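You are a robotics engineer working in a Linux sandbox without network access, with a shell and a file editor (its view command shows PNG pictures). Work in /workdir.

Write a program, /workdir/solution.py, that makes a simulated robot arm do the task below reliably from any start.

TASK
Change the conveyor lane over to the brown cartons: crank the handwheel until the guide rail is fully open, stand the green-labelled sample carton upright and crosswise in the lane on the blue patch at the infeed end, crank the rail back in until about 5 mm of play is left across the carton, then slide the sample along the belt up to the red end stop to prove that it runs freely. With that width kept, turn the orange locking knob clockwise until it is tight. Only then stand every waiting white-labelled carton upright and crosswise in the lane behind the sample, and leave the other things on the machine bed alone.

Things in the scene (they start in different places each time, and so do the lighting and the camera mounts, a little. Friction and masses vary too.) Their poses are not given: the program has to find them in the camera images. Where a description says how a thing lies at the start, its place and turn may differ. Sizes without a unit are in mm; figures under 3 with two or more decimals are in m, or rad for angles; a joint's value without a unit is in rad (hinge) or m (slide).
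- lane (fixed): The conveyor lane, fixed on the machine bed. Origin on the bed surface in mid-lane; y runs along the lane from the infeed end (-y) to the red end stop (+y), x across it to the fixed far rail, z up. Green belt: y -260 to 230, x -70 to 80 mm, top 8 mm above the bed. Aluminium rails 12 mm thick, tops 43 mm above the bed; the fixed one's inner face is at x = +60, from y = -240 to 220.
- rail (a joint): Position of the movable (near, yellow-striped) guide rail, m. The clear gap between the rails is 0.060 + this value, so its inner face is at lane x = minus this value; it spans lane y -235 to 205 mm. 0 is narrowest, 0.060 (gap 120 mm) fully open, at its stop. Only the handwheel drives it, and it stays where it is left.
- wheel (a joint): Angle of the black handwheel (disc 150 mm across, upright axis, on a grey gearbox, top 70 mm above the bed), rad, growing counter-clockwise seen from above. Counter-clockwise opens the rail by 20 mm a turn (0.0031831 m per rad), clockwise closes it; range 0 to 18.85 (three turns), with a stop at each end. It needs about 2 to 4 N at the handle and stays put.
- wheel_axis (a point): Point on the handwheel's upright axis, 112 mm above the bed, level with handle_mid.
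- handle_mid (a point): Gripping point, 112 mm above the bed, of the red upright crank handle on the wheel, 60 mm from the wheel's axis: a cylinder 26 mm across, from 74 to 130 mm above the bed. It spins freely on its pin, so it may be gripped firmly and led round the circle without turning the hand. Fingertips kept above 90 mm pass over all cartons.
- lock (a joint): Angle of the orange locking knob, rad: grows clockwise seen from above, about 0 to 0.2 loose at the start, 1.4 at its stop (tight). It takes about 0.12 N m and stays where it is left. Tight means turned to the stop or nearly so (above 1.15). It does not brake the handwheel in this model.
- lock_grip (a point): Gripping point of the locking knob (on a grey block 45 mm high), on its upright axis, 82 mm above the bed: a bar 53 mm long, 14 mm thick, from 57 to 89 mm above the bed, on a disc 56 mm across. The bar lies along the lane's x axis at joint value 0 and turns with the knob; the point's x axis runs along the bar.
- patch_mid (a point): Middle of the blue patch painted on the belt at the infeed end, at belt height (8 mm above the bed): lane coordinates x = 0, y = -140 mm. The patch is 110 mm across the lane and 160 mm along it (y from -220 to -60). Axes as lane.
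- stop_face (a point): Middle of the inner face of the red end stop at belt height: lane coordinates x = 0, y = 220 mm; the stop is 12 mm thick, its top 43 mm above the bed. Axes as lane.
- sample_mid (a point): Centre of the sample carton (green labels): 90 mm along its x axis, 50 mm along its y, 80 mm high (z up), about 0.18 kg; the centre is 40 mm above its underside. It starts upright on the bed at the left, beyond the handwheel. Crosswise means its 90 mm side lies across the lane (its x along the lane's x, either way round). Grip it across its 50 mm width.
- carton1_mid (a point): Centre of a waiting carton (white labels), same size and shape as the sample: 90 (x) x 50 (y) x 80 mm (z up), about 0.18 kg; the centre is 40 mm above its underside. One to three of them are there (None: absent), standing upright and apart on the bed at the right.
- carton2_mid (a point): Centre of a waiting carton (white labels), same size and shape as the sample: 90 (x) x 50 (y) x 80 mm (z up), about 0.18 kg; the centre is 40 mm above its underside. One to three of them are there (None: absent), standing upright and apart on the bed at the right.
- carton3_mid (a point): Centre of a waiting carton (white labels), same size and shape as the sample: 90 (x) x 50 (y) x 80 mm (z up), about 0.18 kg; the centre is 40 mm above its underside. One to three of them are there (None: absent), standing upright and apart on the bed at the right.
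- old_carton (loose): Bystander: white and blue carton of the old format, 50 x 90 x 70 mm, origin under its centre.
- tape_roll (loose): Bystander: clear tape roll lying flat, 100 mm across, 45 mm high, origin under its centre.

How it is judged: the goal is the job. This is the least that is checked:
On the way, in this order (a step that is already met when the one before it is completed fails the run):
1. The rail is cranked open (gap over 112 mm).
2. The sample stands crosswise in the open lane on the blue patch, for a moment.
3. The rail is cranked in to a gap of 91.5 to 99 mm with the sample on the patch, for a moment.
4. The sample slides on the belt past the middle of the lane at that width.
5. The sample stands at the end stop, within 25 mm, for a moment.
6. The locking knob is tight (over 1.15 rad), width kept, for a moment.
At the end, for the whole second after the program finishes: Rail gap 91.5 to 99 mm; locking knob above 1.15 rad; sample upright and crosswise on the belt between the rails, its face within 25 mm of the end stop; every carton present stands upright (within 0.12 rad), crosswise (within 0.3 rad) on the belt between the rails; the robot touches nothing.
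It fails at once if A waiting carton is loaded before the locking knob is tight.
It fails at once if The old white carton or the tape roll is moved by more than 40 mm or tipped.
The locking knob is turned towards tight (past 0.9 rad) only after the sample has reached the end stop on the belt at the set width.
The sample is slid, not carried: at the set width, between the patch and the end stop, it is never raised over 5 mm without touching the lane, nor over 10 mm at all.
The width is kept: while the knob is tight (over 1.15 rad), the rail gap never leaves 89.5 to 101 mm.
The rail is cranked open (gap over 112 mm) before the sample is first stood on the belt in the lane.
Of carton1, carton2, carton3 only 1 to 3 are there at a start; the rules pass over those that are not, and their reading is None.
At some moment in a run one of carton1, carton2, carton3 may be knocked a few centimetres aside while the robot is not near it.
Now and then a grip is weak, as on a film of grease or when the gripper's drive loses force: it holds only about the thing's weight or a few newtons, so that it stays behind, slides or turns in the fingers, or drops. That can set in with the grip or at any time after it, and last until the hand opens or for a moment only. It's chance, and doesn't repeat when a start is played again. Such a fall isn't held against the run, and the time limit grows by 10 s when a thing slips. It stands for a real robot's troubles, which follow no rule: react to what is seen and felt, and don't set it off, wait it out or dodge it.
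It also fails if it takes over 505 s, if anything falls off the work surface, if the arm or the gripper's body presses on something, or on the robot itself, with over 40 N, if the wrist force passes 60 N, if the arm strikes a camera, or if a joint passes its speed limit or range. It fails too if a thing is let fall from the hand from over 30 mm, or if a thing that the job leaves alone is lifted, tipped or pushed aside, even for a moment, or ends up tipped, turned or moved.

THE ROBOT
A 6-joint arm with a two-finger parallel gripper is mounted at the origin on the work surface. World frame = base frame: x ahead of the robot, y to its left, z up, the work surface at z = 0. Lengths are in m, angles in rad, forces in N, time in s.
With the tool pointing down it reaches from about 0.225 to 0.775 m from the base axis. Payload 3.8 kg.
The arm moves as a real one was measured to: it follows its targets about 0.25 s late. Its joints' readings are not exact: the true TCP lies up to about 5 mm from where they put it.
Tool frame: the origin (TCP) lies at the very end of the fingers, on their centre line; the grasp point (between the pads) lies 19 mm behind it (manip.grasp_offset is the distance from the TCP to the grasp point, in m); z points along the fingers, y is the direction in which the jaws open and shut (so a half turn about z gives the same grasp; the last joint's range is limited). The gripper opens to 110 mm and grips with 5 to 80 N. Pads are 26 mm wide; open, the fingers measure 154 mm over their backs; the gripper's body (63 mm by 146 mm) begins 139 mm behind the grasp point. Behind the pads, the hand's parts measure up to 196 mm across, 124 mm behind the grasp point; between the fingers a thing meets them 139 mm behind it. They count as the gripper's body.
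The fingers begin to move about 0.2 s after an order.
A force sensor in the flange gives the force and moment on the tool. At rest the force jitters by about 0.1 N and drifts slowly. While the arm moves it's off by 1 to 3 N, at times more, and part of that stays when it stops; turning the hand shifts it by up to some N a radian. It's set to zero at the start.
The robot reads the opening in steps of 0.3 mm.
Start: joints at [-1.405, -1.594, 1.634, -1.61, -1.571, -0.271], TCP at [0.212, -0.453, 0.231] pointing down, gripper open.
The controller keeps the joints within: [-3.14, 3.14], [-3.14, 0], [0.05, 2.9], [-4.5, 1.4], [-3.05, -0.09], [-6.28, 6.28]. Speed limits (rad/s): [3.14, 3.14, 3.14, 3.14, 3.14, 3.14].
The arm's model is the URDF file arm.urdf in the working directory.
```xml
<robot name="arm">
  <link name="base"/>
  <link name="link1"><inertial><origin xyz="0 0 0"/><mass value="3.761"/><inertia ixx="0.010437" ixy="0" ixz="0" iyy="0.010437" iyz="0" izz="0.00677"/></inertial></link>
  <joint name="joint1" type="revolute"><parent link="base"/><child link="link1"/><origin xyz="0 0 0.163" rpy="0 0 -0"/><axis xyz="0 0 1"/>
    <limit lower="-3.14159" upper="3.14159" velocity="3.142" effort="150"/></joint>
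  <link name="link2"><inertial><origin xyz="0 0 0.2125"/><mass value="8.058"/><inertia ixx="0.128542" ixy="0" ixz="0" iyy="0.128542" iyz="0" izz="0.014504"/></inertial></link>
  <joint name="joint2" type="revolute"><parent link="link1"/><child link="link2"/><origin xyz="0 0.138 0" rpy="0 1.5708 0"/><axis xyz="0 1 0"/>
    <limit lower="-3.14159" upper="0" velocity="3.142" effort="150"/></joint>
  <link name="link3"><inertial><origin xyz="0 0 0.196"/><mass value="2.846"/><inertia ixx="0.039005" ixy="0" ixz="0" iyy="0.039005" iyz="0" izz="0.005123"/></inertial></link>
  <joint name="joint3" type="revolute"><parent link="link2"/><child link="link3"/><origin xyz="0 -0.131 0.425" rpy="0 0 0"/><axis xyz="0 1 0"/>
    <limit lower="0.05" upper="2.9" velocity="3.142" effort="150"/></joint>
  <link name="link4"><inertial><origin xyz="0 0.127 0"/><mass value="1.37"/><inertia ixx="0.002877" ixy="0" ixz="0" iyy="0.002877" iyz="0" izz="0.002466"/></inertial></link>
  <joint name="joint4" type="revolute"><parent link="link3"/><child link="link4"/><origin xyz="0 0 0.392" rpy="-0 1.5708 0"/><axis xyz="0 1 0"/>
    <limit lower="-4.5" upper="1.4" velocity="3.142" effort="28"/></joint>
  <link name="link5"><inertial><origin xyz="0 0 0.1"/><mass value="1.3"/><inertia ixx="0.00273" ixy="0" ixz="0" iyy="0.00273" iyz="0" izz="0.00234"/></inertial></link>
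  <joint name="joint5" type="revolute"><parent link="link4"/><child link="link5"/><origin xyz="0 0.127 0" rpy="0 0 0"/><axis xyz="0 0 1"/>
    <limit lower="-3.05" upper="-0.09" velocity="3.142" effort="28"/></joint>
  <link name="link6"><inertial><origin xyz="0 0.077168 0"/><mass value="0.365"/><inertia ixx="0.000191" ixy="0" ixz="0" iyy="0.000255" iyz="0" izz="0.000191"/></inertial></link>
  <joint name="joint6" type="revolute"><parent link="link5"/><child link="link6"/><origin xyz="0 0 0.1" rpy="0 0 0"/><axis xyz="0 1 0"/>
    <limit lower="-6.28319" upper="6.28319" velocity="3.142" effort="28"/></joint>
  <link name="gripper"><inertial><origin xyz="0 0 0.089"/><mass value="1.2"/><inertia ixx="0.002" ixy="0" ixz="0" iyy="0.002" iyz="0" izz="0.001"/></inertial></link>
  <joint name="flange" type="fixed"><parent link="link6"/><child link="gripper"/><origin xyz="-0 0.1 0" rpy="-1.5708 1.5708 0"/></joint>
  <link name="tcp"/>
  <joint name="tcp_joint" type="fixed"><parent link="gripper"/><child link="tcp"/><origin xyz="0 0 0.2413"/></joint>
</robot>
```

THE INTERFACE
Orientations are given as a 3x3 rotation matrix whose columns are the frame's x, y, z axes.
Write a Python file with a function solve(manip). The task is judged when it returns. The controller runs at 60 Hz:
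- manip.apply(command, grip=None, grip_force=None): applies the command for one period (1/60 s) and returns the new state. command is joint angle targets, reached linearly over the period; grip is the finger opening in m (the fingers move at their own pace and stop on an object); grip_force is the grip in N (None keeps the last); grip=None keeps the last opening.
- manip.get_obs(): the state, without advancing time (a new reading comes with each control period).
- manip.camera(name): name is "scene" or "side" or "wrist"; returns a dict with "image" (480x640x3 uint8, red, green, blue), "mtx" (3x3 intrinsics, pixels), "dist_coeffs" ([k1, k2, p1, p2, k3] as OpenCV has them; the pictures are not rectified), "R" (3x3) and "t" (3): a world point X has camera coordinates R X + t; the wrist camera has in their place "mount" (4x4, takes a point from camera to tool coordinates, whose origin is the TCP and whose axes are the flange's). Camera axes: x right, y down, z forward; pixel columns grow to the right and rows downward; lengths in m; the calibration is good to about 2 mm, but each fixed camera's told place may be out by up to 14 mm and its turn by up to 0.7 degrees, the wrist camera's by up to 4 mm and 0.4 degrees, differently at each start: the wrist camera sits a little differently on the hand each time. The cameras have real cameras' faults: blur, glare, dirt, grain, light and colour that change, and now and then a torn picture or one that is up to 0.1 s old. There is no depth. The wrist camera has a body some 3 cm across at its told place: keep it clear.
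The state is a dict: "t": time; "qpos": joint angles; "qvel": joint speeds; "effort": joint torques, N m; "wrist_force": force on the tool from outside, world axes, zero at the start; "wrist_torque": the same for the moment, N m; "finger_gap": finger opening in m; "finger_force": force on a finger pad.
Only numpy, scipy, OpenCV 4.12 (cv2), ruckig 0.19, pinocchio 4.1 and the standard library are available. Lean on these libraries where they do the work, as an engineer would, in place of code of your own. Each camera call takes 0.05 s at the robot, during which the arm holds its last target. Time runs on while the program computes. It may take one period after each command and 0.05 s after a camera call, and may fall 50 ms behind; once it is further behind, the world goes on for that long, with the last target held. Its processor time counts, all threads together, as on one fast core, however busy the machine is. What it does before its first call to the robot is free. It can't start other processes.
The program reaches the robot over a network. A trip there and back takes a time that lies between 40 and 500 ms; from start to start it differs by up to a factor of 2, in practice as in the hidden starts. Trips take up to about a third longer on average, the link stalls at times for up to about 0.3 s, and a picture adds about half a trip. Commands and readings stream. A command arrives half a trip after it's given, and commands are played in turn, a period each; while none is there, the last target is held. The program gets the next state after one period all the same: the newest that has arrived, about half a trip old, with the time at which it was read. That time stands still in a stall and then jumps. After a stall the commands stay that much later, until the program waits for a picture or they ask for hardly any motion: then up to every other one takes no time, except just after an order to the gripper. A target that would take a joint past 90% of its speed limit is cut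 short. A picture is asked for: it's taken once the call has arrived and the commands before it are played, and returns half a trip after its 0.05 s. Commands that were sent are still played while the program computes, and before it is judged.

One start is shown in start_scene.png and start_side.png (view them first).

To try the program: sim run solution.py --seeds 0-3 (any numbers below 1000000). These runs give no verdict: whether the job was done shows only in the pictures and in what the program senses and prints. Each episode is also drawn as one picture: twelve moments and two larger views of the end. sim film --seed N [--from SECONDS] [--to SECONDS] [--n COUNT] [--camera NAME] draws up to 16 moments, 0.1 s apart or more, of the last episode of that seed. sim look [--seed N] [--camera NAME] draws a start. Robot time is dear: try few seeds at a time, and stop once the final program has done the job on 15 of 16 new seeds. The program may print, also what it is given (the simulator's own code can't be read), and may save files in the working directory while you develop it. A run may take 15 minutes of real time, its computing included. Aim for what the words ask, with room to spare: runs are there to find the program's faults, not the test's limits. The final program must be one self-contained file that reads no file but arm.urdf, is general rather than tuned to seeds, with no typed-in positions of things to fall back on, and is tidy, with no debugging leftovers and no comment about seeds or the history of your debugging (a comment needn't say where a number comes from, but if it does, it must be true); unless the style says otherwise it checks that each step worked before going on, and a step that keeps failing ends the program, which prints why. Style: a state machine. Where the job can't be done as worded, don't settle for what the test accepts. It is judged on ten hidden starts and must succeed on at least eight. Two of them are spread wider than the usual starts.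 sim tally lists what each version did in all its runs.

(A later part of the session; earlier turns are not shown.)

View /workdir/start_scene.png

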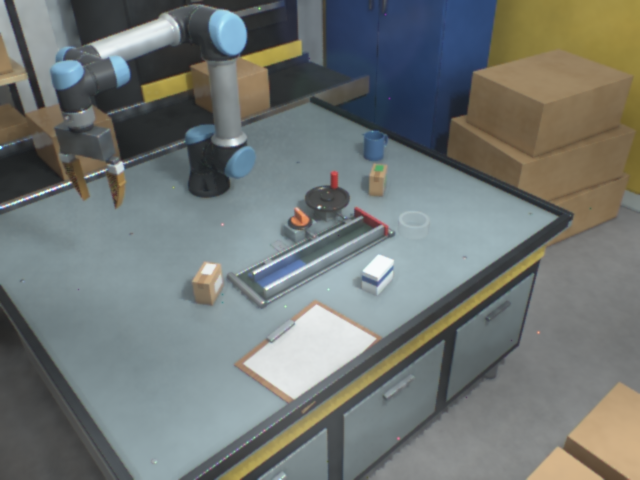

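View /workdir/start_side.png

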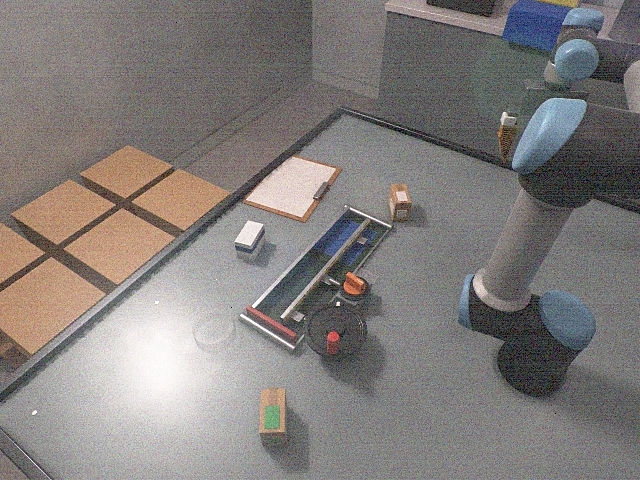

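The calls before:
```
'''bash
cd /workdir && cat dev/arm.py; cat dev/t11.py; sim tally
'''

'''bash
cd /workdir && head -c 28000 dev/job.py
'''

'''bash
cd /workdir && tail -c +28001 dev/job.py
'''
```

```text
# ---------------------------------------------------------------- the arm

class Arm:
    """Cartesian moves of the hand.  A pose is (x, y, z, yaw, tilt) of the TCP: yaw is the
    direction of the tool's x axis, tilt its turn about the jaws' axis away from straight down."""

    def __init__(self, manip):
        self.model = pin.buildModelFromUrdf("arm.urdf")
        self.data = self.model.createData()
        self.tcp = self.model.getFrameId("tcp")
        self.manip = manip
        self.obs = manip.get_obs()
        self.q = np.array(self.obs["qpos"])
        tool = self.forward(self.q)
        self.pose = np.array([*tool[:3, 3], bearing(tool[:, 0]), 0.0])
        self.wrench = deque(maxlen=8)
        self.mount = None
        self.view = None            # the latest picture
        self.gripped_at = None      # where the TCP was when the fingers last had something between them

    def forward(self, q):
        pin.framesForwardKinematics(self.model, self.data, np.asarray(q))
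        return self.data.oMf[self.tcp].homogeneous.copy()

    @staticmethod
    def tool_frame(pose):
        return frame(*pose, np.pi)

    def inverse(self, pose):
        goal, q = pin.SE3(self.tool_frame(pose)), self.q.copy()
        for _ in range(12):
            error = pin.log6(pin.SE3(self.forward(q)).actInv(goal)).vector
            if np.abs(error).max() < 1e-6:
                if np.abs(q - self.q).max() < 2.6 * DT:
                    return q
                break
            q += np.linalg.solve(pin.computeFrameJacobian(self.model, self.data, q, self.tcp), error)
        raise StepFailed(f"the hand cannot reach {np.round(pose, 3)}")

    @property
    def force(self):
        return np.mean(self.wrench, axis=0)[:3]

    @property
    def torque(self):
        return np.mean(self.wrench, axis=0)[3:]

    @property
    def gap(self):
        return self.obs["finger_gap"]

    @property
    def position(self):
        """Where the latest joint reading puts the TCP."""
        return self.forward(self.obs["qpos"])[:3, 3]

    def step(self, pose=None, **grip):
        if pose is not None:
            self.q, self.pose = self.inverse(pose), np.array(pose, float)
        self.obs = self.manip.apply(self.q, **grip)
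        self.wrench.append(np.concatenate([self.obs["wrist_force"], self.obs["wrist_torque"]]))
        if self.obs["finger_force"] > 0 and self.gap > 0.01:
            self.gripped_at = self.position

    def wait(self, seconds):
        for _ in range(round(seconds / DT)):
            self.step()

    def settle(self):
        """Hold until the readings have caught up with the commands."""
        self.wait(0.3)
        still_since, deadline = self.obs["t"], self.obs["t"] + 2.0
        while self.obs["t"] < min(still_since + 0.2, deadline):
            self.step()
            if np.abs(self.obs["qvel"]).max() > 0.01 or np.abs(self.obs["qpos"] - self.q).max() > 0.004:
                still_since = self.obs["t"]

    def follow(self, path, length, speed, acceleration, stop=None):
        """Run along path(s), s from 0 to length.  Brakes when stop() is true; returns the s reached."""
        planner, state, output = ruckig.Ruckig(1, DT), ruckig.InputParameter(1), ruckig.OutputParameter(1)
        state.current_position, state.target_position = [0.0], [length]
        state.max_velocity, state.max_acceleration, state.max_jerk = [speed], [acceleration], [8 * acceleration]
        result = ruckig.Result.Working
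        while result == ruckig.Result.Working:
            result = planner.update(state, output)
            output.pass_to_input(state)
            self.step(path(output.new_position[0]))
            if stop is not None and stop():
                state.control_interface, state.target_velocity, stop = ruckig.ControlInterface.Velocity, [0.0], None
        return output.new_position[0]

    def move(self, xy=None, z=None, yaw=None, tilt=None, speed=0.35, stop=None):
        """Straight move; what is not given is kept.  Returns whether the goal was reached."""
        start, goal = self.pose.copy(), self.pose.copy()
        for index, value in ((slice(2), xy), (2, z), (3, yaw), (4, tilt)):
            if value is not None:
                goal[index] = value
        length = max(np.linalg.norm((goal - start)[:3]), 0.25 * np.abs(goal - start)[3:].max())
        if length < 1e-6:
            return True
        reached = self.follow(lambda s: start + (goal - start) * s / length, length, speed,
                              np.clip(2.5 * speed, 0.15, 0.8), stop)
        return reached > length - 1e-6

    def creep(self, path, length, touched, lead):
        """Feel along path(s) until touched().  The readings come late, so the target is never let
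        run more than `lead` ahead of them, which bounds the force.  Returns whether it touched."""
        s, moved_at = 0.0, self.obs["t"]
        while s < length and not touched():
            if np.linalg.norm(self.pose[:3] - self.position) < lead:
                s, moved_at = min(length, s + 3 * lead * DT), self.obs["t"]
            elif self.obs["t"] > moved_at + 2.5:
                return True
            self.step(path(s))
        if not touched():
            self.settle()
        return touched()

    def feel(self, offset, limit, lead):
        """Creep by a straight offset until the force against it passes the limit."""
        start, length, rest = self.pose.copy(), np.linalg.norm(offset), self.force
        direction = np.array(offset) / length
        return self.creep(lambda s: start + s * np.append(direction, (0, 0)), length,
                          lambda: (rest - self.force) @ direction > limit, lead)

    def grip(self, opening, force=None, wait=True):
        """Order the fingers to an opening, and wait until they are there or stopped by something."""
        self.step(grip=opening, grip_force=force)
        last, still_since, deadline = self.gap, self.obs["t"], self.obs["t"] + 3.5
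        while wait and self.obs["t"] < deadline and abs(self.gap - opening) > 0.001:
            self.step()
            if abs(self.gap - last) > 0.0005 or self.obs["finger_force"] < 0.5 or self.gap < opening:
                last, still_since = self.gap, self.obs["t"]
            elif self.obs["t"] > still_since + 0.35:
                break

    def look(self):
        """A wrist picture with the arm at rest."""
        self.wait(0.55)
        shot = self.manip.camera("wrist")
        self.step()
        if self.mount is None:
            self.mount = shot["mount"]
        self.view = View(shot, self.forward(self.q), self.mount, self.gap)
        return self.view

    def camera_over(self, xy, yaw):
        """The TCP's place that puts the camera straight above a point."""
        return xy - transform(self.tool_frame((0, 0, 0, yaw, 0)), self.mount[:3, 3])[:2]


from off import *
import off
src=open('solution.py').read()
def variant(name,a,b):
    i=src.index('def '+name); t=src[i:src.index('\n\n\n',i)]; assert a in t; g=dict(vars(off)); exec(t.replace(a,b),g); return g[name]
sw=variant('search_wheel','return cells[np.argmax(score)]','p=cells[np.argmax(score)]; return p,round(score[np.linalg.norm(cells-p,axis=1)>.02].max()/score.max(),2)')
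sk=variant('search_knob','    if score < 0.2:','    S=ndimage.gaussian_filter(orange, 4) - ndimage.gaussian_filter(orange, 14); return place,round(float(score),2),round(float(S[np.linalg.norm(cells-place,axis=-1)>.05].max()),2)\n    if 0:')
sh=variant('search_handle','    if score < 0.2:','    S=ndimage.gaussian_filter(red, 2.5); return place,round(float(score),2),round(float(S[np.linalg.norm(cells-place,axis=-1)>.035].max()),2)\n    if 0:')
fe=off.fit_edges; sup=[]
def spy(*a,**k):
    r=fe(*a,**k); sup.append(round(float(r.support),2)); return r
off.fit_edges=spy
for f in sorted(glob.glob('data/r_*.pkl')):
    n=f[7:-4]; del sup[:]
    if n in('0c37dd','d7d312'): continue
    s,V,l0,lane=load(n); k=NS(s); B=beside_lane(l0)
    kn,*a=sk(V[:k],B,l0.z); h,*b=sh(V[:k],B,l0.z); w,c=sw(V[:k],h,kn,l0.z); out=[]
    for v,cc in list(zip(V,s))[k+4:]:
        if cc['gap']<.1 or v.tool[2,3]>.25: continue
        p=v.camera[:2,3]
        try:
            if np.linalg.norm(p-w)<.015:
                h2,*b2=sh([v],grid_around(w,.075,.003),lane.z); h2=fit_handle([v],h2,lane.z); w2,c2=sw([v],h2,kn,lane.z); w2=fit_wheel([v],w2,lane.z)
                out.append(f'W{b2}{c2} s{sup[-2:]} r{1000*np.linalg.norm(h2-w2):.1f}')
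            elif np.linalg.norm(p-kn)<.015: fit_knob(v,kn,lane.z); out.append(f'K{sup[-1]}')
        except StepFailed as e: out.append(str(e))
    rs=[]
    for v,cc in list(zip(V,s))[k+4:]:
        x,y=lane.local(v.camera[:2,3])
        if cc['gap']>.1 and v.tool[2,3]<.25 and abs(x-.012)<.016 and abs(y)<.22 and abs(wrap(bearing(v.tool[:,0])-lane.yaw,np.pi))<.02:
            try: fit_rails(v,lane)
            except StepFailed: pass
            rs.append(sup[-1])
    print(n,'lane',sup[:2],'rails',min(rs,default=None),'knob',a,'handle',b,'wheel',l0.local(w).round(3),c,*out)
versions 1-2: 4 runs
version 3, dev/x.py: 2 runs, on seeds 2,7; peak wrist force 31 N, highest fall 0 mm, largest shift of a thing to be left alone 0 mm
version 4, dev/x.py: 7 runs, on seeds 2,10-15; peak wrist force 23 N, highest fall 1 mm, largest shift of a thing to be left alone 0 mm
version 5, dev/xd.py: 4 runs, on seeds 10-13; peak wrist force 21 N, highest fall 77 mm, largest shift of a thing to be left alone 0 mm
version 6, dev/xd.py: 4 runs, on seeds 11-12,16-17; peak wrist force 60 N, highest fall 70 mm, largest shift of a thing to be left alone 0 mm
version 7, dev/x.py: 6 runs, on seeds 2,17,20-23; peak wrist force 20 N, highest fall 0 mm, largest shift of a thing to be left alone 0 mm
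version 8, dev/xa.py: 1 runs, on seeds 23; peak wrist force 18 N, highest fall 0 mm, largest shift of a thing to be left alone 0 mm
version 9, dev/xb.py: 1 runs, on seeds 12; peak wrist force 24 N, highest fall 16 mm, largest shift of a thing to be left alone 0 mm
version 10, dev/xc.py: 1 runs, on seeds 3; peak wrist force 20 N, highest fall 15 mm, largest shift of a thing to be left alone 0 mm
version 11, solution.py: 8 runs, on seeds 100-107; peak wrist force 23 N, highest fall 11 mm, largest shift of a thing to be left alone 0 mm
version 12, dev/x.py: 3 runs, on seeds 100,103,106; peak wrist force 2 N, highest fall 0 mm, largest shift of a thing to be left alone 0 mm
version 13, solution.py: 8 runs, on seeds 200-207; peak wrist force 25 N, highest fall 0 mm, largest shift of a thing to be left alone 0 mm
version 14, dev/x.py: 4 runs, on seeds 200-202,204; peak wrist force 25 N, highest fall 0 mm, largest shift of a thing to be left alone 0 mm
The program as it stands hasn't run.
```

```text
# ---------------------------------------------------------------- the job

class Changeover:
    """The state machine.  A state is a method that returns the next state, or None at the end."""

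    def __init__(self, manip):
        self.arm = Arm(manip)
        self.lane = self.wheel = self.knob = None
        self.cartons = []           # where cartons were last seen, in the lane and on the bed
        self.locked = False
        self.slot = None            # lane y that the next carton goes to
        self.picked = None          # the carton being fetched, as it stood
        self.held = None            # how it sits in the hand (see fit_held); None if it is not there
        self.rescues = 0            # how often a carton had to be cleared away
        self.failures = Counter()   # failures in a row, by state

    def run(self):
        carton_states = (self.pick_carton, self.place_carton, self.clear_away, self.stand_up, self.inspect)
        state = self.survey
        while state is not None:
            name = state.__name__
            print(f"{self.arm.obs['t']:6.1f} s  {name}")
            try:
                state = state()
                del self.failures[name]
            except StepFailed as why:
                print(f"          {name} failed: {why}")
                self.failures[name] += 1
                self.back_off()
                if self.failures[name] >= TRIES:
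                    print(f"Stopped: {name} failed {TRIES} times in a row, last because {why}.")
                    return
                state = self.choose_carton if state in carton_states else state
        print("The lane is changed over.")

    # ------------------------------------------------------------ states

    def survey(self):
        """Find the lane, its controls and the cartons from high above."""
        views = self.sweep(SWEEP)
        self.lane = fit_lane(views, search_lane(views, WORKSPACE), (0.01, 0.01, 0.003, 0.03, 0.004), (10, 6, 3))
        self.knob = search_knob(views, beside_lane(self.lane), self.lane.z)
        handle = search_handle(views, beside_lane(self.lane), self.lane.z)
        self.wheel = search_wheel(views, handle, self.knob, self.lane.z)
        self.cartons = self.cartons_on_bed(views)
        if self.sample() is None:
            raise StepFailed("the sample carton is not in sight")
        return self.calibrate

    def calibrate(self):
        """Turn the hand above the lane to learn how the camera sits on it."""
        views = []
        for turn in (1.5, 1.0, 0.5, 0.0):
            self.arm.move(self.lane.point(0.02, 0), 0.2, self.lane.yaw + turn * np.pi)
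            views.append(self.arm.look())
        self.arm.mount, self.lane = fit_mount(views, self.lane)
        return self.open_rail

    def open_rail(self):
        self.crank(OPEN_GAP)
        self.measure_rails(np.mean(PATCH_Y))
        if self.lane.gap < OPEN_GAP - 0.0025:
            raise StepFailed(f"the gap is only {1000 * self.lane.gap:.1f} mm")
        return self.choose_carton

    def choose_carton(self):
        """Decide which carton to fetch and where it goes: the sample first, the rest once locked."""
        if not self.locked:
            if self.sample() is None:
                self.cartons = self.cartons_on_bed(self.sweep(SWEEP))
            if self.sample() is None:
                raise StepFailed("the sample carton is not in sight")
            self.picked, self.slot = self.sample(), np.mean(PATCH_Y)
            on_patch = self.in_lane(self.picked) and abs(self.lane_y(self.picked) - self.slot) < 0.03
            return self.set_width if on_patch else self.pick_carton
        waiting = [carton for carton in self.cartons if not carton.green and not self.in_lane(carton)]
        if not waiting:
            return self.inspect
        self.picked = min(waiting, key=lambda carton: np.linalg.norm(carton.xy - self.lane_entry()))
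        self.slot = self.free_slot()
        return self.pick_carton

    def pick_carton(self):
        """Grip the chosen carton across its width and lift it."""
        arm = self.arm
        carton = self.picked = self.examine(self.picked)
        if carton.posture != "upright":
            return self.clear_away
        if self.locked and self.in_lane(carton):
            return self.choose_carton
        top, crowded = carton.z + CARTON[2] / 2, self.crowded(carton)
        arm.grip(CARTON[1] + 0.010 if crowded else CARTON_OPENING, wait=False)
        arm.move(carton.xy, yaw=self.hand_yaw(carton.yaw, carton.xy))
        arm.move(z=top + 0.010 if crowded else top - GRIP_DEPTH, speed=0.15)
        arm.settle()
        if crowded and arm.feel((0, 0, -0.010 - GRIP_DEPTH), 6, 0.0025):
            print("          there is no room for the fingers beside the carton")
            self.rise()
            return self.clear_away
        self.close_on(CARTON[1], LIGHT_GRIP, "carton")
        self.held = np.zeros(4)
        arm.move(z=self.hand_height(self.lane.z + CARRY_Z), speed=0.15)
        self.check_hold(slide=0.035 if self.failures["pick_carton"] else 0.015)
        return self.place_carton

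    def place_carton(self):
        """Bring the carton in along the lane's middle line and feel it down between the rails."""
        arm, lane = self.arm, self.lane
        x, belt = FIXED_RAIL_X - SET_GAP / 2 - (0.0 if self.locked else 0.001), lane.z + BELT_Z
        place = lane.point(x, self.slot)
        yaw = self.hand_yaw(lane.yaw, place)
        self.carry([place] if self.over_belt(self.picked.xy) else [self.lane_entry(), place], yaw)
        for nudge in (0.0, -0.002, 0.002, -0.004, 0.004):
            self.check_hold(slide=GRIP_DEPTH)
            arm.move(lane.point(x + nudge, self.slot) - self.held[0] * heading(yaw), speed=0.05)
            touched = self.pass_top(belt + CARTON[2]) or self.lower(lane.z + RAIL_Z, 0.008)
            if not touched or arm.pose[2] < self.hand_height(belt + 0.015):
                break
            print("          the carton met a rail")
            arm.move(z=self.hand_height(lane.z + RAIL_Z + 0.012), speed=0.05)
        else:
            raise StepFailed("the carton does not go between the rails")
        self.set_down(belt)
        self.check_in_lane(self.update(self.picked, xy=place, z=belt + CARTON[2] / 2, yaw=lane.yaw))
        return self.choose_carton

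    def clear_away(self):
        """Take a carton that has fallen, leans or is hemmed in to a free part of the bed."""
        arm, carton = self.arm, self.picked
        self.rescues += 1
        if self.rescues > (1 if carton.posture == "on end" else 3):
            raise StepFailed(f"a carton that is {carton.posture} cannot be made ready for loading")
        spot = self.free_spot()
        turn = np.pi / 2 if carton.posture == "upright" else 0.0     # a hemmed-in one is taken by its ends
        beside = any(np.linalg.norm(other.xy - carton.xy) < 0.13 for other in self.cartons if other is not carton)
        arm.grip(FULL_OPENING if turn else 0.1, wait=False)
        arm.move(carton.xy, yaw=self.hand_yaw(carton.yaw + turn, carton.xy))
        arm.move(z=self.lane.z + (0.066 if carton.posture == "on its side" and not beside else 0.098), speed=0.1)
        arm.settle()
        if arm.feel((0, 0, self.lane.z + (0.045 if turn else 0.033) - arm.pose[2]), 5, 0.0025):
            arm.move(z=arm.pose[2] + 0.003)
        depth = arm.pose[2]
        arm.grip(0.0, LIGHT_GRIP)
        if not self.has_carton():
            raise StepFailed("the fingers missed the carton")
        self.held = np.zeros(4)
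        arm.move(z=depth + CARRY_Z, speed=0.1)
        self.carry([spot], bearing(spot) + np.pi)
        self.pass_top(self.lane.z + (CARTON[1] if self.holds(CARTON[2]) else CARTON[2]))
        arm.move(z=min(arm.pose[2], depth + 0.008), speed=0.06)
        arm.settle()
        arm.feel((0, 0, self.lane.z + 0.012 - arm.pose[2]), 3, 0.0018)
        self.let_go(FULL_OPENING)
        self.picked = self.update(carton, xy=spot, yaw=bearing(spot) + turn)
        return self.stand_up

    def stand_up(self):
        """Grip a carton on its side by its ends with the hand tilted, and tilt the hand the other way."""
        arm = self.arm
        carton = self.picked = self.examine(self.picked)
        if carton.posture != "on its side":
            return self.choose_carton
        top = top_direction(arm.view, carton)
        yaw = self.hand_yaw(top + np.pi / 2, carton.xy) - np.pi / 2
        tilt = np.copysign(np.pi / 4, np.cos(yaw - top))
        grip = (*carton.xy, carton.z) + 0.007 * arm.tool_frame((0, 0, 0, yaw, tilt))[:3, 2]
        arm.move(grip[:2], yaw=yaw, tilt=tilt)
        arm.move(z=grip[2], speed=0.1)
        arm.settle()
        self.close_on(CARTON[0], LIGHT_GRIP, "carton's ends")
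        self.held = np.zeros(4)
        standing = grip[2] + (CARTON[2] - CARTON[1]) / 2
        arm.move(z=standing + 0.025, speed=0.1)
        self.check_grip()
        arm.move(tilt=-tilt, speed=0.15)
        self.check_grip()
        arm.move(z=standing + 0.005, speed=0.05)
        arm.settle()
        arm.feel((0, 0, -0.012), 3, 0.0015)
        self.let_go(FULL_OPENING)
        return self.choose_carton

    def set_width(self):
        self.crank(SET_GAP)
        self.measure_rails(0.0)
        if abs(self.lane.gap - SET_GAP) > 0.002:
            raise StepFailed(f"the gap is {1000 * self.lane.gap:.1f} mm")
        return self.slide_sample

    def slide_sample(self):
        """Push the sample, low down and with the sides of both fingers, until it meets the stop."""
        arm = self.arm
        sample = self.check_in_lane(self.sample())
        lane, behind = self.lane, CARTON[1] / 2 + PAD_WIDTH / 2
        start = self.lane_y(sample) - behind - 0.010
        arm.grip(0.036, wait=False)
        arm.move(lane.point(lane.middle, start), yaw=lane.yaw + 1.5 * np.pi)
        arm.move(z=lane.z + PUSH_Z, speed=0.15)
        arm.settle()
        along, rest = heading(lane.yaw + np.pi / 2), arm.force
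        end = max(start, STOP_Y - CARTON[1] / 2 - behind - 0.006)
        free = arm.move(lane.point(lane.middle, end), speed=0.04, stop=lambda: (rest - arm.force)[:2] @ along > 10)
        if free:
            arm.settle()
            arm.feel((*(0.014 * along), 0), 3, 0.0025)
        sample = self.update(sample, xy=arm.position[:2] + behind * along)
        arm.move(arm.pose[:2] - 0.015 * along, speed=0.1)
        self.rise()
        if not free:
            raise StepFailed("the sample does not run freely")
        self.check_in_lane(sample)
        self.check_at_stop()
        return self.lock

    def lock(self):
        """Turn the knob until the torque shows its stop, and confirm its angle in a picture."""
        arm = self.arm
        turned = self.measure_knob()
        if turned < KNOB_TIGHT:
            loose = self.lane.yaw + np.pi
            arm.grip(0.045, wait=False)
            arm.move(self.knob, yaw=loose - turned)
            arm.move(z=self.lane.z + KNOB_GRIP_Z, speed=0.12)
            arm.settle()
            rest = arm.torque[2]
            self.close_on(KNOB_BAR, 25, "knob")
            arm.move(yaw=loose - (KNOB_STOP - 0.08), speed=0.2)
            arm.move(yaw=loose - (KNOB_STOP + 0.2), speed=0.015, stop=lambda: arm.torque[2] - rest > 0.3)
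            arm.settle()
            self.back_off()
            turned = self.measure_knob()
        if turned < KNOB_TIGHT:
            raise StepFailed(f"the knob is only at {turned:.2f} rad")
        print(f"          knob at {turned:.2f} rad")
        self.measure_rails(0.05)
        self.locked = True
        return self.choose_carton

    def inspect(self):
        """Look over the bed for cartons left behind, then check those in the lane once more."""
        left = [carton for carton in self.cartons_on_bed(self.sweep(SWEEP_AGAIN)) if not carton.green]
        if left:
            self.cartons += left
            return self.choose_carton
        for carton in sorted(self.cartons, key=self.lane_y):
            self.check_in_lane(carton)
        self.check_at_stop()
        if len(self.cartons) < 2:
            raise StepFailed("no waiting carton was found")
        places = ", ".join(f"{1000 * y:.0f}" for y in sorted(map(self.lane_y, self.cartons), reverse=True))
        print(f"          gap {1000 * self.lane.gap:.1f} mm, cartons at lane y {places} mm")
        return None

    # ------------------------------------------------------------ what is known

    def sample(self):
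        return next((carton for carton in self.cartons if carton.green), None)

    def forget(self, carton):
        self.cartons = [other for other in self.cartons if other is not carton]

    def update(self, carton, **changes):
        self.forget(carton)
        self.cartons.append(carton._replace(**changes))
        return self.cartons[-1]

    def lane_y(self, carton):
        return self.lane.local(carton.xy)[1]

    def over_belt(self, xy):
        x, y = self.lane.local(xy)
        return -0.07 < x < 0.08 and -0.26 < y < 0.23

    def may_be_carton(self, xy):
        """Rules out the knob, what lies behind the far rail, and what is out of reach."""
        x, y = self.lane.local(xy)
        return np.linalg.norm(xy - self.knob) > 0.06 and (x < 0.09 or abs(y) > 0.33) and np.linalg.norm(xy) < REACH

    def in_lane(self, carton):
        """Whether a carton stands upright and crosswise between the rails."""
        x, y = self.lane.local(carton.xy)
        return (abs(x - self.lane.middle) < (self.lane.gap - CARTON[0]) / 2 + 0.004
                and -0.2 < y < STOP_Y and abs(wrap(carton.yaw - self.lane.yaw, np.pi)) < 0.15
                and carton.posture == "upright")

    def crowded(self, carton):
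        """Whether the fingers may meet something beside this carton, which the latest picture shows."""
        place = frame(*carton.xy, carton.z + CARTON[2] / 2, carton.yaw)
        for side in (1, -1):
            zone = grid(np.linspace(-0.02, 0.02, 9), side * np.linspace(0.031, 0.058, 9))
            zone = transform(place, at_height(zone, 0))
            xy = zone[..., :2].reshape(-1, 2)
            x, y = self.lane.local(xy).T
            if (np.mean(self.arm.view.sample("is_carton", zone) > 0.5) > 0.04
                    or np.any((np.abs(x) < 0.095) & (np.abs(y) < 0.245))
                    or np.linalg.norm(xy - self.knob, axis=1).min() < 0.055
                    or np.linalg.norm(xy - self.wheel, axis=1).min() < WHEEL_RADIUS):
                return True
        return False

    def free_slot(self):
        """The lane y nearest to the sample that leaves room for the fingers."""
        taken = np.array([self.lane_y(carton) for carton in self.cartons
                          if carton is not self.picked and self.over_belt(carton.xy)])
        for spacing in (0.115, 0.085):
            for y in np.arange(taken.max(), -0.196, -0.005):
                if np.abs(taken - y).min() >= spacing:
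                    return y
        raise StepFailed("there is no room left in the lane")

    def free_spot(self):
        """A place on the bed at the right with room to tilt the hand, as near as may be."""
        spots = np.vstack([radius * heading(np.arange(-1.15, -0.3, 0.03)).T for radius in np.arange(0.46, 0.59, 0.02)])
        machine = np.abs(self.lane.local(spots) - (-0.05, 0)) - (0.15, 0.28)
        room = [np.linalg.norm(np.maximum(machine, 0), axis=1)]
        room += [np.linalg.norm(spots - carton.xy, axis=1) - CARTON_RADIUS
                 for carton in self.cartons if carton is not self.picked]
        distance = np.linalg.norm(spots - self.picked.xy, axis=1)
        return spots[np.argmax(np.minimum(np.min(room, axis=0), 0.18) - 0.05 * distance)]

    def lane_entry(self):
        """Where a carried carton comes onto the lane's middle line, just beyond its nearer end."""
        return self.lane.point(FIXED_RAIL_X - SET_GAP / 2, -0.32 if self.locked else 0.30)

    # ------------------------------------------------------------ looking

    def sweep(self, stations):
        """Pictures from high above, at places given as (radius, bearing)."""
        views = []
        self.arm.grip(FULL_OPENING, wait=False)
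        for radius, angle in np.array(stations) + (0, 0.06 * max(self.failures.values(), default=0)):
            self.arm.move(radius * heading(angle), SURVEY_Z, angle + np.pi)
            views.append(self.arm.look())
        return views

    def look_at(self, xy, yaw=None):
        """A picture from above a place.  After a failure it is taken from a little to the side,
        where glare and dirt fall differently."""
        arm, failures = self.arm, max(self.failures.values(), default=0)
        yaw = self.lane.yaw + np.pi if yaw is None else yaw
        aside = 0.018 * failures * heading(yaw + (failures + 0.5) * np.pi)
        arm.grip(FULL_OPENING, wait=False)
        arm.move(arm.camera_over(xy + aside, yaw), self.lane.z + LOOK_Z, yaw)
        return arm.look()

    def measure_rails(self, y):
        view = self.look_at(self.lane.point(self.lane.middle, y))
        self.lane = fit_rails(view, self.lane)
        return view

    def measure_knob(self):
        self.knob, bar = fit_knob(self.look_at(self.knob), self.knob, self.lane.z)
        return wrap(self.lane.yaw - bar - KNOB_STOP / 2, np.pi) + KNOB_STOP / 2

    def cartons_on_bed(self, views):
        """The cartons that show in the views together or, clearly, in any one of them."""
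        cartons = []
        for group, least_support in [(views, 0.3)] + [([view], 0.65) for view in views]:
            for rough in search_cartons(group, WORKSPACE, self.lane.z):
                if (self.may_be_carton(rough.xy) and not self.over_belt(rough.xy)
                        and all(np.linalg.norm(rough.xy - known.xy) > 0.05 for known in cartons)):
                    carton, support = fit_carton(group, rough)
                    if support > least_support and is_cardboard(group, carton):
                        cartons.append(carton._replace(green=is_sample(views, carton)))
        return cartons

    def examine(self, carton):
        """Look closely at a carton, which may have been moved or tipped since it was last seen.
        What is unclear from straight above is looked at from either side too."""
        best = 0.0
        for aside in (0.0, 0.0, 0.1, -0.1):
            yaw = self.hand_yaw(carton.yaw, carton.xy)
            seen, support = self.recognise(self.look_at(carton.xy + aside * heading(yaw + np.pi / 2), yaw), carton)
            if support > 0.75 or (seen is not None and not (aside and best)):
                centred = np.linalg.norm(seen.xy - carton.xy) < 0.015 and abs(wrap(seen.yaw - yaw, np.pi)) < 0.3
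                carton, best = self.update(carton, xy=seen.xy, z=seen.z, yaw=seen.yaw,
                                           posture=seen.posture if support > 0.75 else "askew"), support
                if support > 0.75 and (centred or aside):
                    break
        if not best:
            if not self.in_lane(carton):
                self.forget(carton)
            raise StepFailed("no carton is where one was expected")
        return carton

    def recognise(self, view, carton):
        """This carton as the picture shows it near its last place, or None, and the support for that."""
        floor = self.lane.z + BELT_Z * self.over_belt(carton.xy)
        near = [found for found in search_cartons([view], grid_around(carton.xy, 0.16, 0.003), floor)
                if self.may_be_carton(found.xy) and all(np.linalg.norm(found.xy - other.xy) > 0.04
                                                        for other in self.cartons if other is not carton)]
        nearest = min(near, key=lambda found: np.linalg.norm(found.xy - carton.xy), default=carton)
        seen, support = max((fit_posture(view, rough, floor) for rough in (nearest, carton)), key=lambda fit: fit[1])
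        if seen is None or not self.may_be_carton(seen.xy) or (is_sample([view], seen) and not carton.green):
            return None, 0.0
        return seen, support

    def check_in_lane(self, carton):
        """Measure the rails at a carton, and see that it stands between them."""
        view = self.measure_rails(self.lane_y(carton))
        seen, support = fit_carton([view], carton._replace(posture="upright"))
        carton = self.update(carton, **seen._asdict()) if support > 0.87 else self.examine(carton)
        if not self.in_lane(carton):
            raise StepFailed("the carton does not stand upright and crosswise between the rails")
        return carton

    def check_at_stop(self):
        distance = STOP_Y - CARTON[1] / 2 - self.lane_y(self.sample())
        if distance > 0.008:
            raise StepFailed(f"the sample is {1000 * distance:.0f} mm short of the end stop")

    def check_hold(self, slide):
        """Look at the carton in the hand: it must be square, and have slid down by less than this.
        If the picture is unclear, the felt way down and the look into the lane have to tell."""
        fit = fit_held(self.arm.look())
        if not self.has_carton():
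            raise StepFailed("the carton fell out of the hand")
        if fit.support > 0.65:
            self.held = fit.x
        if abs(self.held[0]) > 0.008 or self.held[1] > slide or abs(self.held[2]) > 0.08:
            raise StepFailed("the carton slipped in the hand")

    def check_grip(self):
        self.arm.settle()
        if not self.has_carton():
            raise StepFailed("the carton fell out of the hand")

    # ------------------------------------------------------------ handling

    @staticmethod
    def hand_yaw(direction, xy):
        """Of the two turns of the hand along a direction, the one with the camera farther out."""
        return bearing(xy) + np.pi + wrap(direction - bearing(xy), np.pi)

    def holds(self, width):
        return -0.006 < self.arm.gap - width < 0.004

    def has_carton(self):
        """Whether the closed fingers are still kept apart by a carton."""
        return self.arm.gap > CARTON[1] - 0.008

    def close_on(self, width, force, name):
        self.arm.grip(0.0, force)
        if not self.holds(width):
            raise StepFailed(f"the fingers closed to {1000 * self.arm.gap:.0f} mm, not on the {name}")

    def rise(self):
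        self.arm.move(z=max(self.arm.pose[2], LOOK_Z + (self.lane.z if self.lane else 0)), speed=0.25)
        self.arm.move(tilt=0.0)

    def back_off(self):
        """Put back a carton that is in the hand, let go, and rise clear of everything."""
        arm = self.arm
        if self.held is not None and self.has_carton():
            self.put_back()
        if self.held is not None:
            self.update(self.picked, xy=arm.gripped_at[:2], yaw=arm.pose[3], posture="askew")
            self.held = None
            arm.grip(CARTON_OPENING)
        elif arm.gap < CARTON_OPENING - 0.005:
            arm.grip(arm.gap + 0.03)
        self.rise()

    def crank(self, gap):
        """Lead the handle round until the rail gives this gap; the open stop is felt for."""
        self.measure_rails(0.05)
        arm, lane = self.arm, self.lane
        view = self.look_at(self.wheel)
        handle = fit_handle([view], search_handle([view], grid_around(self.wheel, 0.075, 0.003), lane.z), lane.z)
        self.wheel = fit_wheel([view], search_wheel([view], handle, self.knob, lane.z), lane.z)
        if abs(np.linalg.norm(handle - self.wheel) - CRANK_RADIUS) > 0.003:
            raise StepFailed("the handle is not a crank's length from the wheel's axis")
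        # The gap gives the number of turns.  The handle, which points along the lane's x axis
        # when the rail is fully open, gives the part of a turn more exactly.
        start = bearing(handle - self.wheel)
        turn = (gap - lane.gap) / GAP_PER_RAD
        turn += wrap(lane.yaw + (gap - OPEN_GAP) / GAP_PER_RAD - start - turn)

        def pose(angle):
            return (*(self.wheel + CRANK_RADIUS * heading(start + angle)), lane.z + HANDLE_GRIP_Z,
                    lane.yaw + np.pi / 2, 0)

        def trouble():
            return not self.holds(2 * HANDLE_RADIUS) or np.linalg.norm(arm.force - rest) > 25

        arm.grip(0.06, wait=False)
        arm.move(pose(0)[:2], yaw=pose(0)[3])
        arm.move(z=pose(0)[2], speed=0.12)
        arm.settle()
        rest = arm.force
        self.close_on(2 * HANDLE_RADIUS, LIGHT_GRIP, "handle")
        brisk = max(turn - 0.06, 0) if gap == OPEN_GAP else turn
        done = arm.follow(lambda s: pose(np.sign(brisk) * s), abs(brisk), 1.0, 2.0, trouble)
        arm.settle()
        if trouble() or done < abs(brisk) - 1e-3:
            raise StepFailed("the handle slipped or jammed")
        if gap == OPEN_GAP:
            along = heading(lane.yaw + np.pi / 2)
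            arm.creep(lambda s: pose(brisk + s / CRANK_RADIUS), 0.015,
                      lambda: trouble() or (rest - arm.force)[:2] @ along > 8, 0.003)
        self.back_off()

    def hand_height(self, underside):
        """Height of the TCP that puts the held carton's lowest edge at this height."""
        return underside + CARTON[2] - GRIP_DEPTH + self.held[1] + abs(np.sin(self.held[2])) * CARTON[0] / 2

    def carry(self, goals, yaw):
        """Carry the carton round what it could fall on, or at least round the crank handle."""
        arm, handle = self.arm, [(self.wheel, CRANK_RADIUS + HANDLE_RADIUS)]
        others = [(carton.xy, CARTON_RADIUS) for carton in self.cartons if carton is not self.picked]
        route = (clear_route(arm.pose[:2], goals[0], handle + others + [(self.knob, KNOB_RADIUS)])
                 or clear_route(arm.pose[:2], goals[0], handle) or goals[:1])
        for xy in route + goals[1:]:
            if not arm.move(xy, yaw=yaw, speed=CARRY_SPEED, stop=lambda: not self.has_carton()):
                raise StepFailed("the carton fell out of the hand")

    def pass_top(self, top):
        """Feel the way down past the height of the carton's top, were it standing below the hand:
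        if it falls out, that is where the closed fingers meet it.  Returns whether it touched."""
        arm = self.arm
        if arm.pose[2] < top - 0.005:
            return False
        arm.move(z=min(arm.pose[2], top + 0.008), speed=0.08)
        self.check_grip()
        touched = arm.feel((0, 0, top - 0.006 - arm.pose[2]), 3, 0.0025)
        self.check_grip()
        return touched

    def lower(self, level, beyond):
        """Bring the held carton down to a level, and feel on beyond it.  Returns whether it touched."""
        arm, rest, lowest = self.arm, self.arm.force, self.hand_height(level - beyond)
        if arm.pose[2] < lowest + 0.001:
            return False
        arm.move(z=min(arm.pose[2], self.hand_height(level + 0.003)), speed=0.06,
                 stop=lambda: arm.force[2] > rest[2] + 8)
        arm.settle()
        return arm.force[2] > rest[2] + 5 or arm.feel((0, 0, lowest - arm.pose[2]), 3, 0.0018)

    def set_down(self, floor):
        self.lower(floor, 0.012)
        self.let_go(CARTON_OPENING)

    def let_go(self, opening):
        if not self.has_carton():
            raise StepFailed("the carton fell out of the hand")
        self.arm.grip(opening)
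        self.held = None
        self.rise()

    def put_back(self):
        """Stand the carton where it came from, to grip it afresh."""
        try:
            self.arm.move(z=self.hand_height(self.lane.z + CARRY_Z), speed=0.1)
            if np.linalg.norm(self.arm.pose[:2] - self.picked.xy) > 0.01:
                self.carry([self.picked.xy], self.hand_yaw(self.picked.yaw, self.picked.xy))
            self.pass_top(self.picked.z + CARTON[2] / 2)
            self.set_down(self.picked.z - CARTON[2] / 2)
        except StepFailed as why:
            print(f"          putting it back failed: {why}")


def solve(manip):
    Changeover(manip).run()
```

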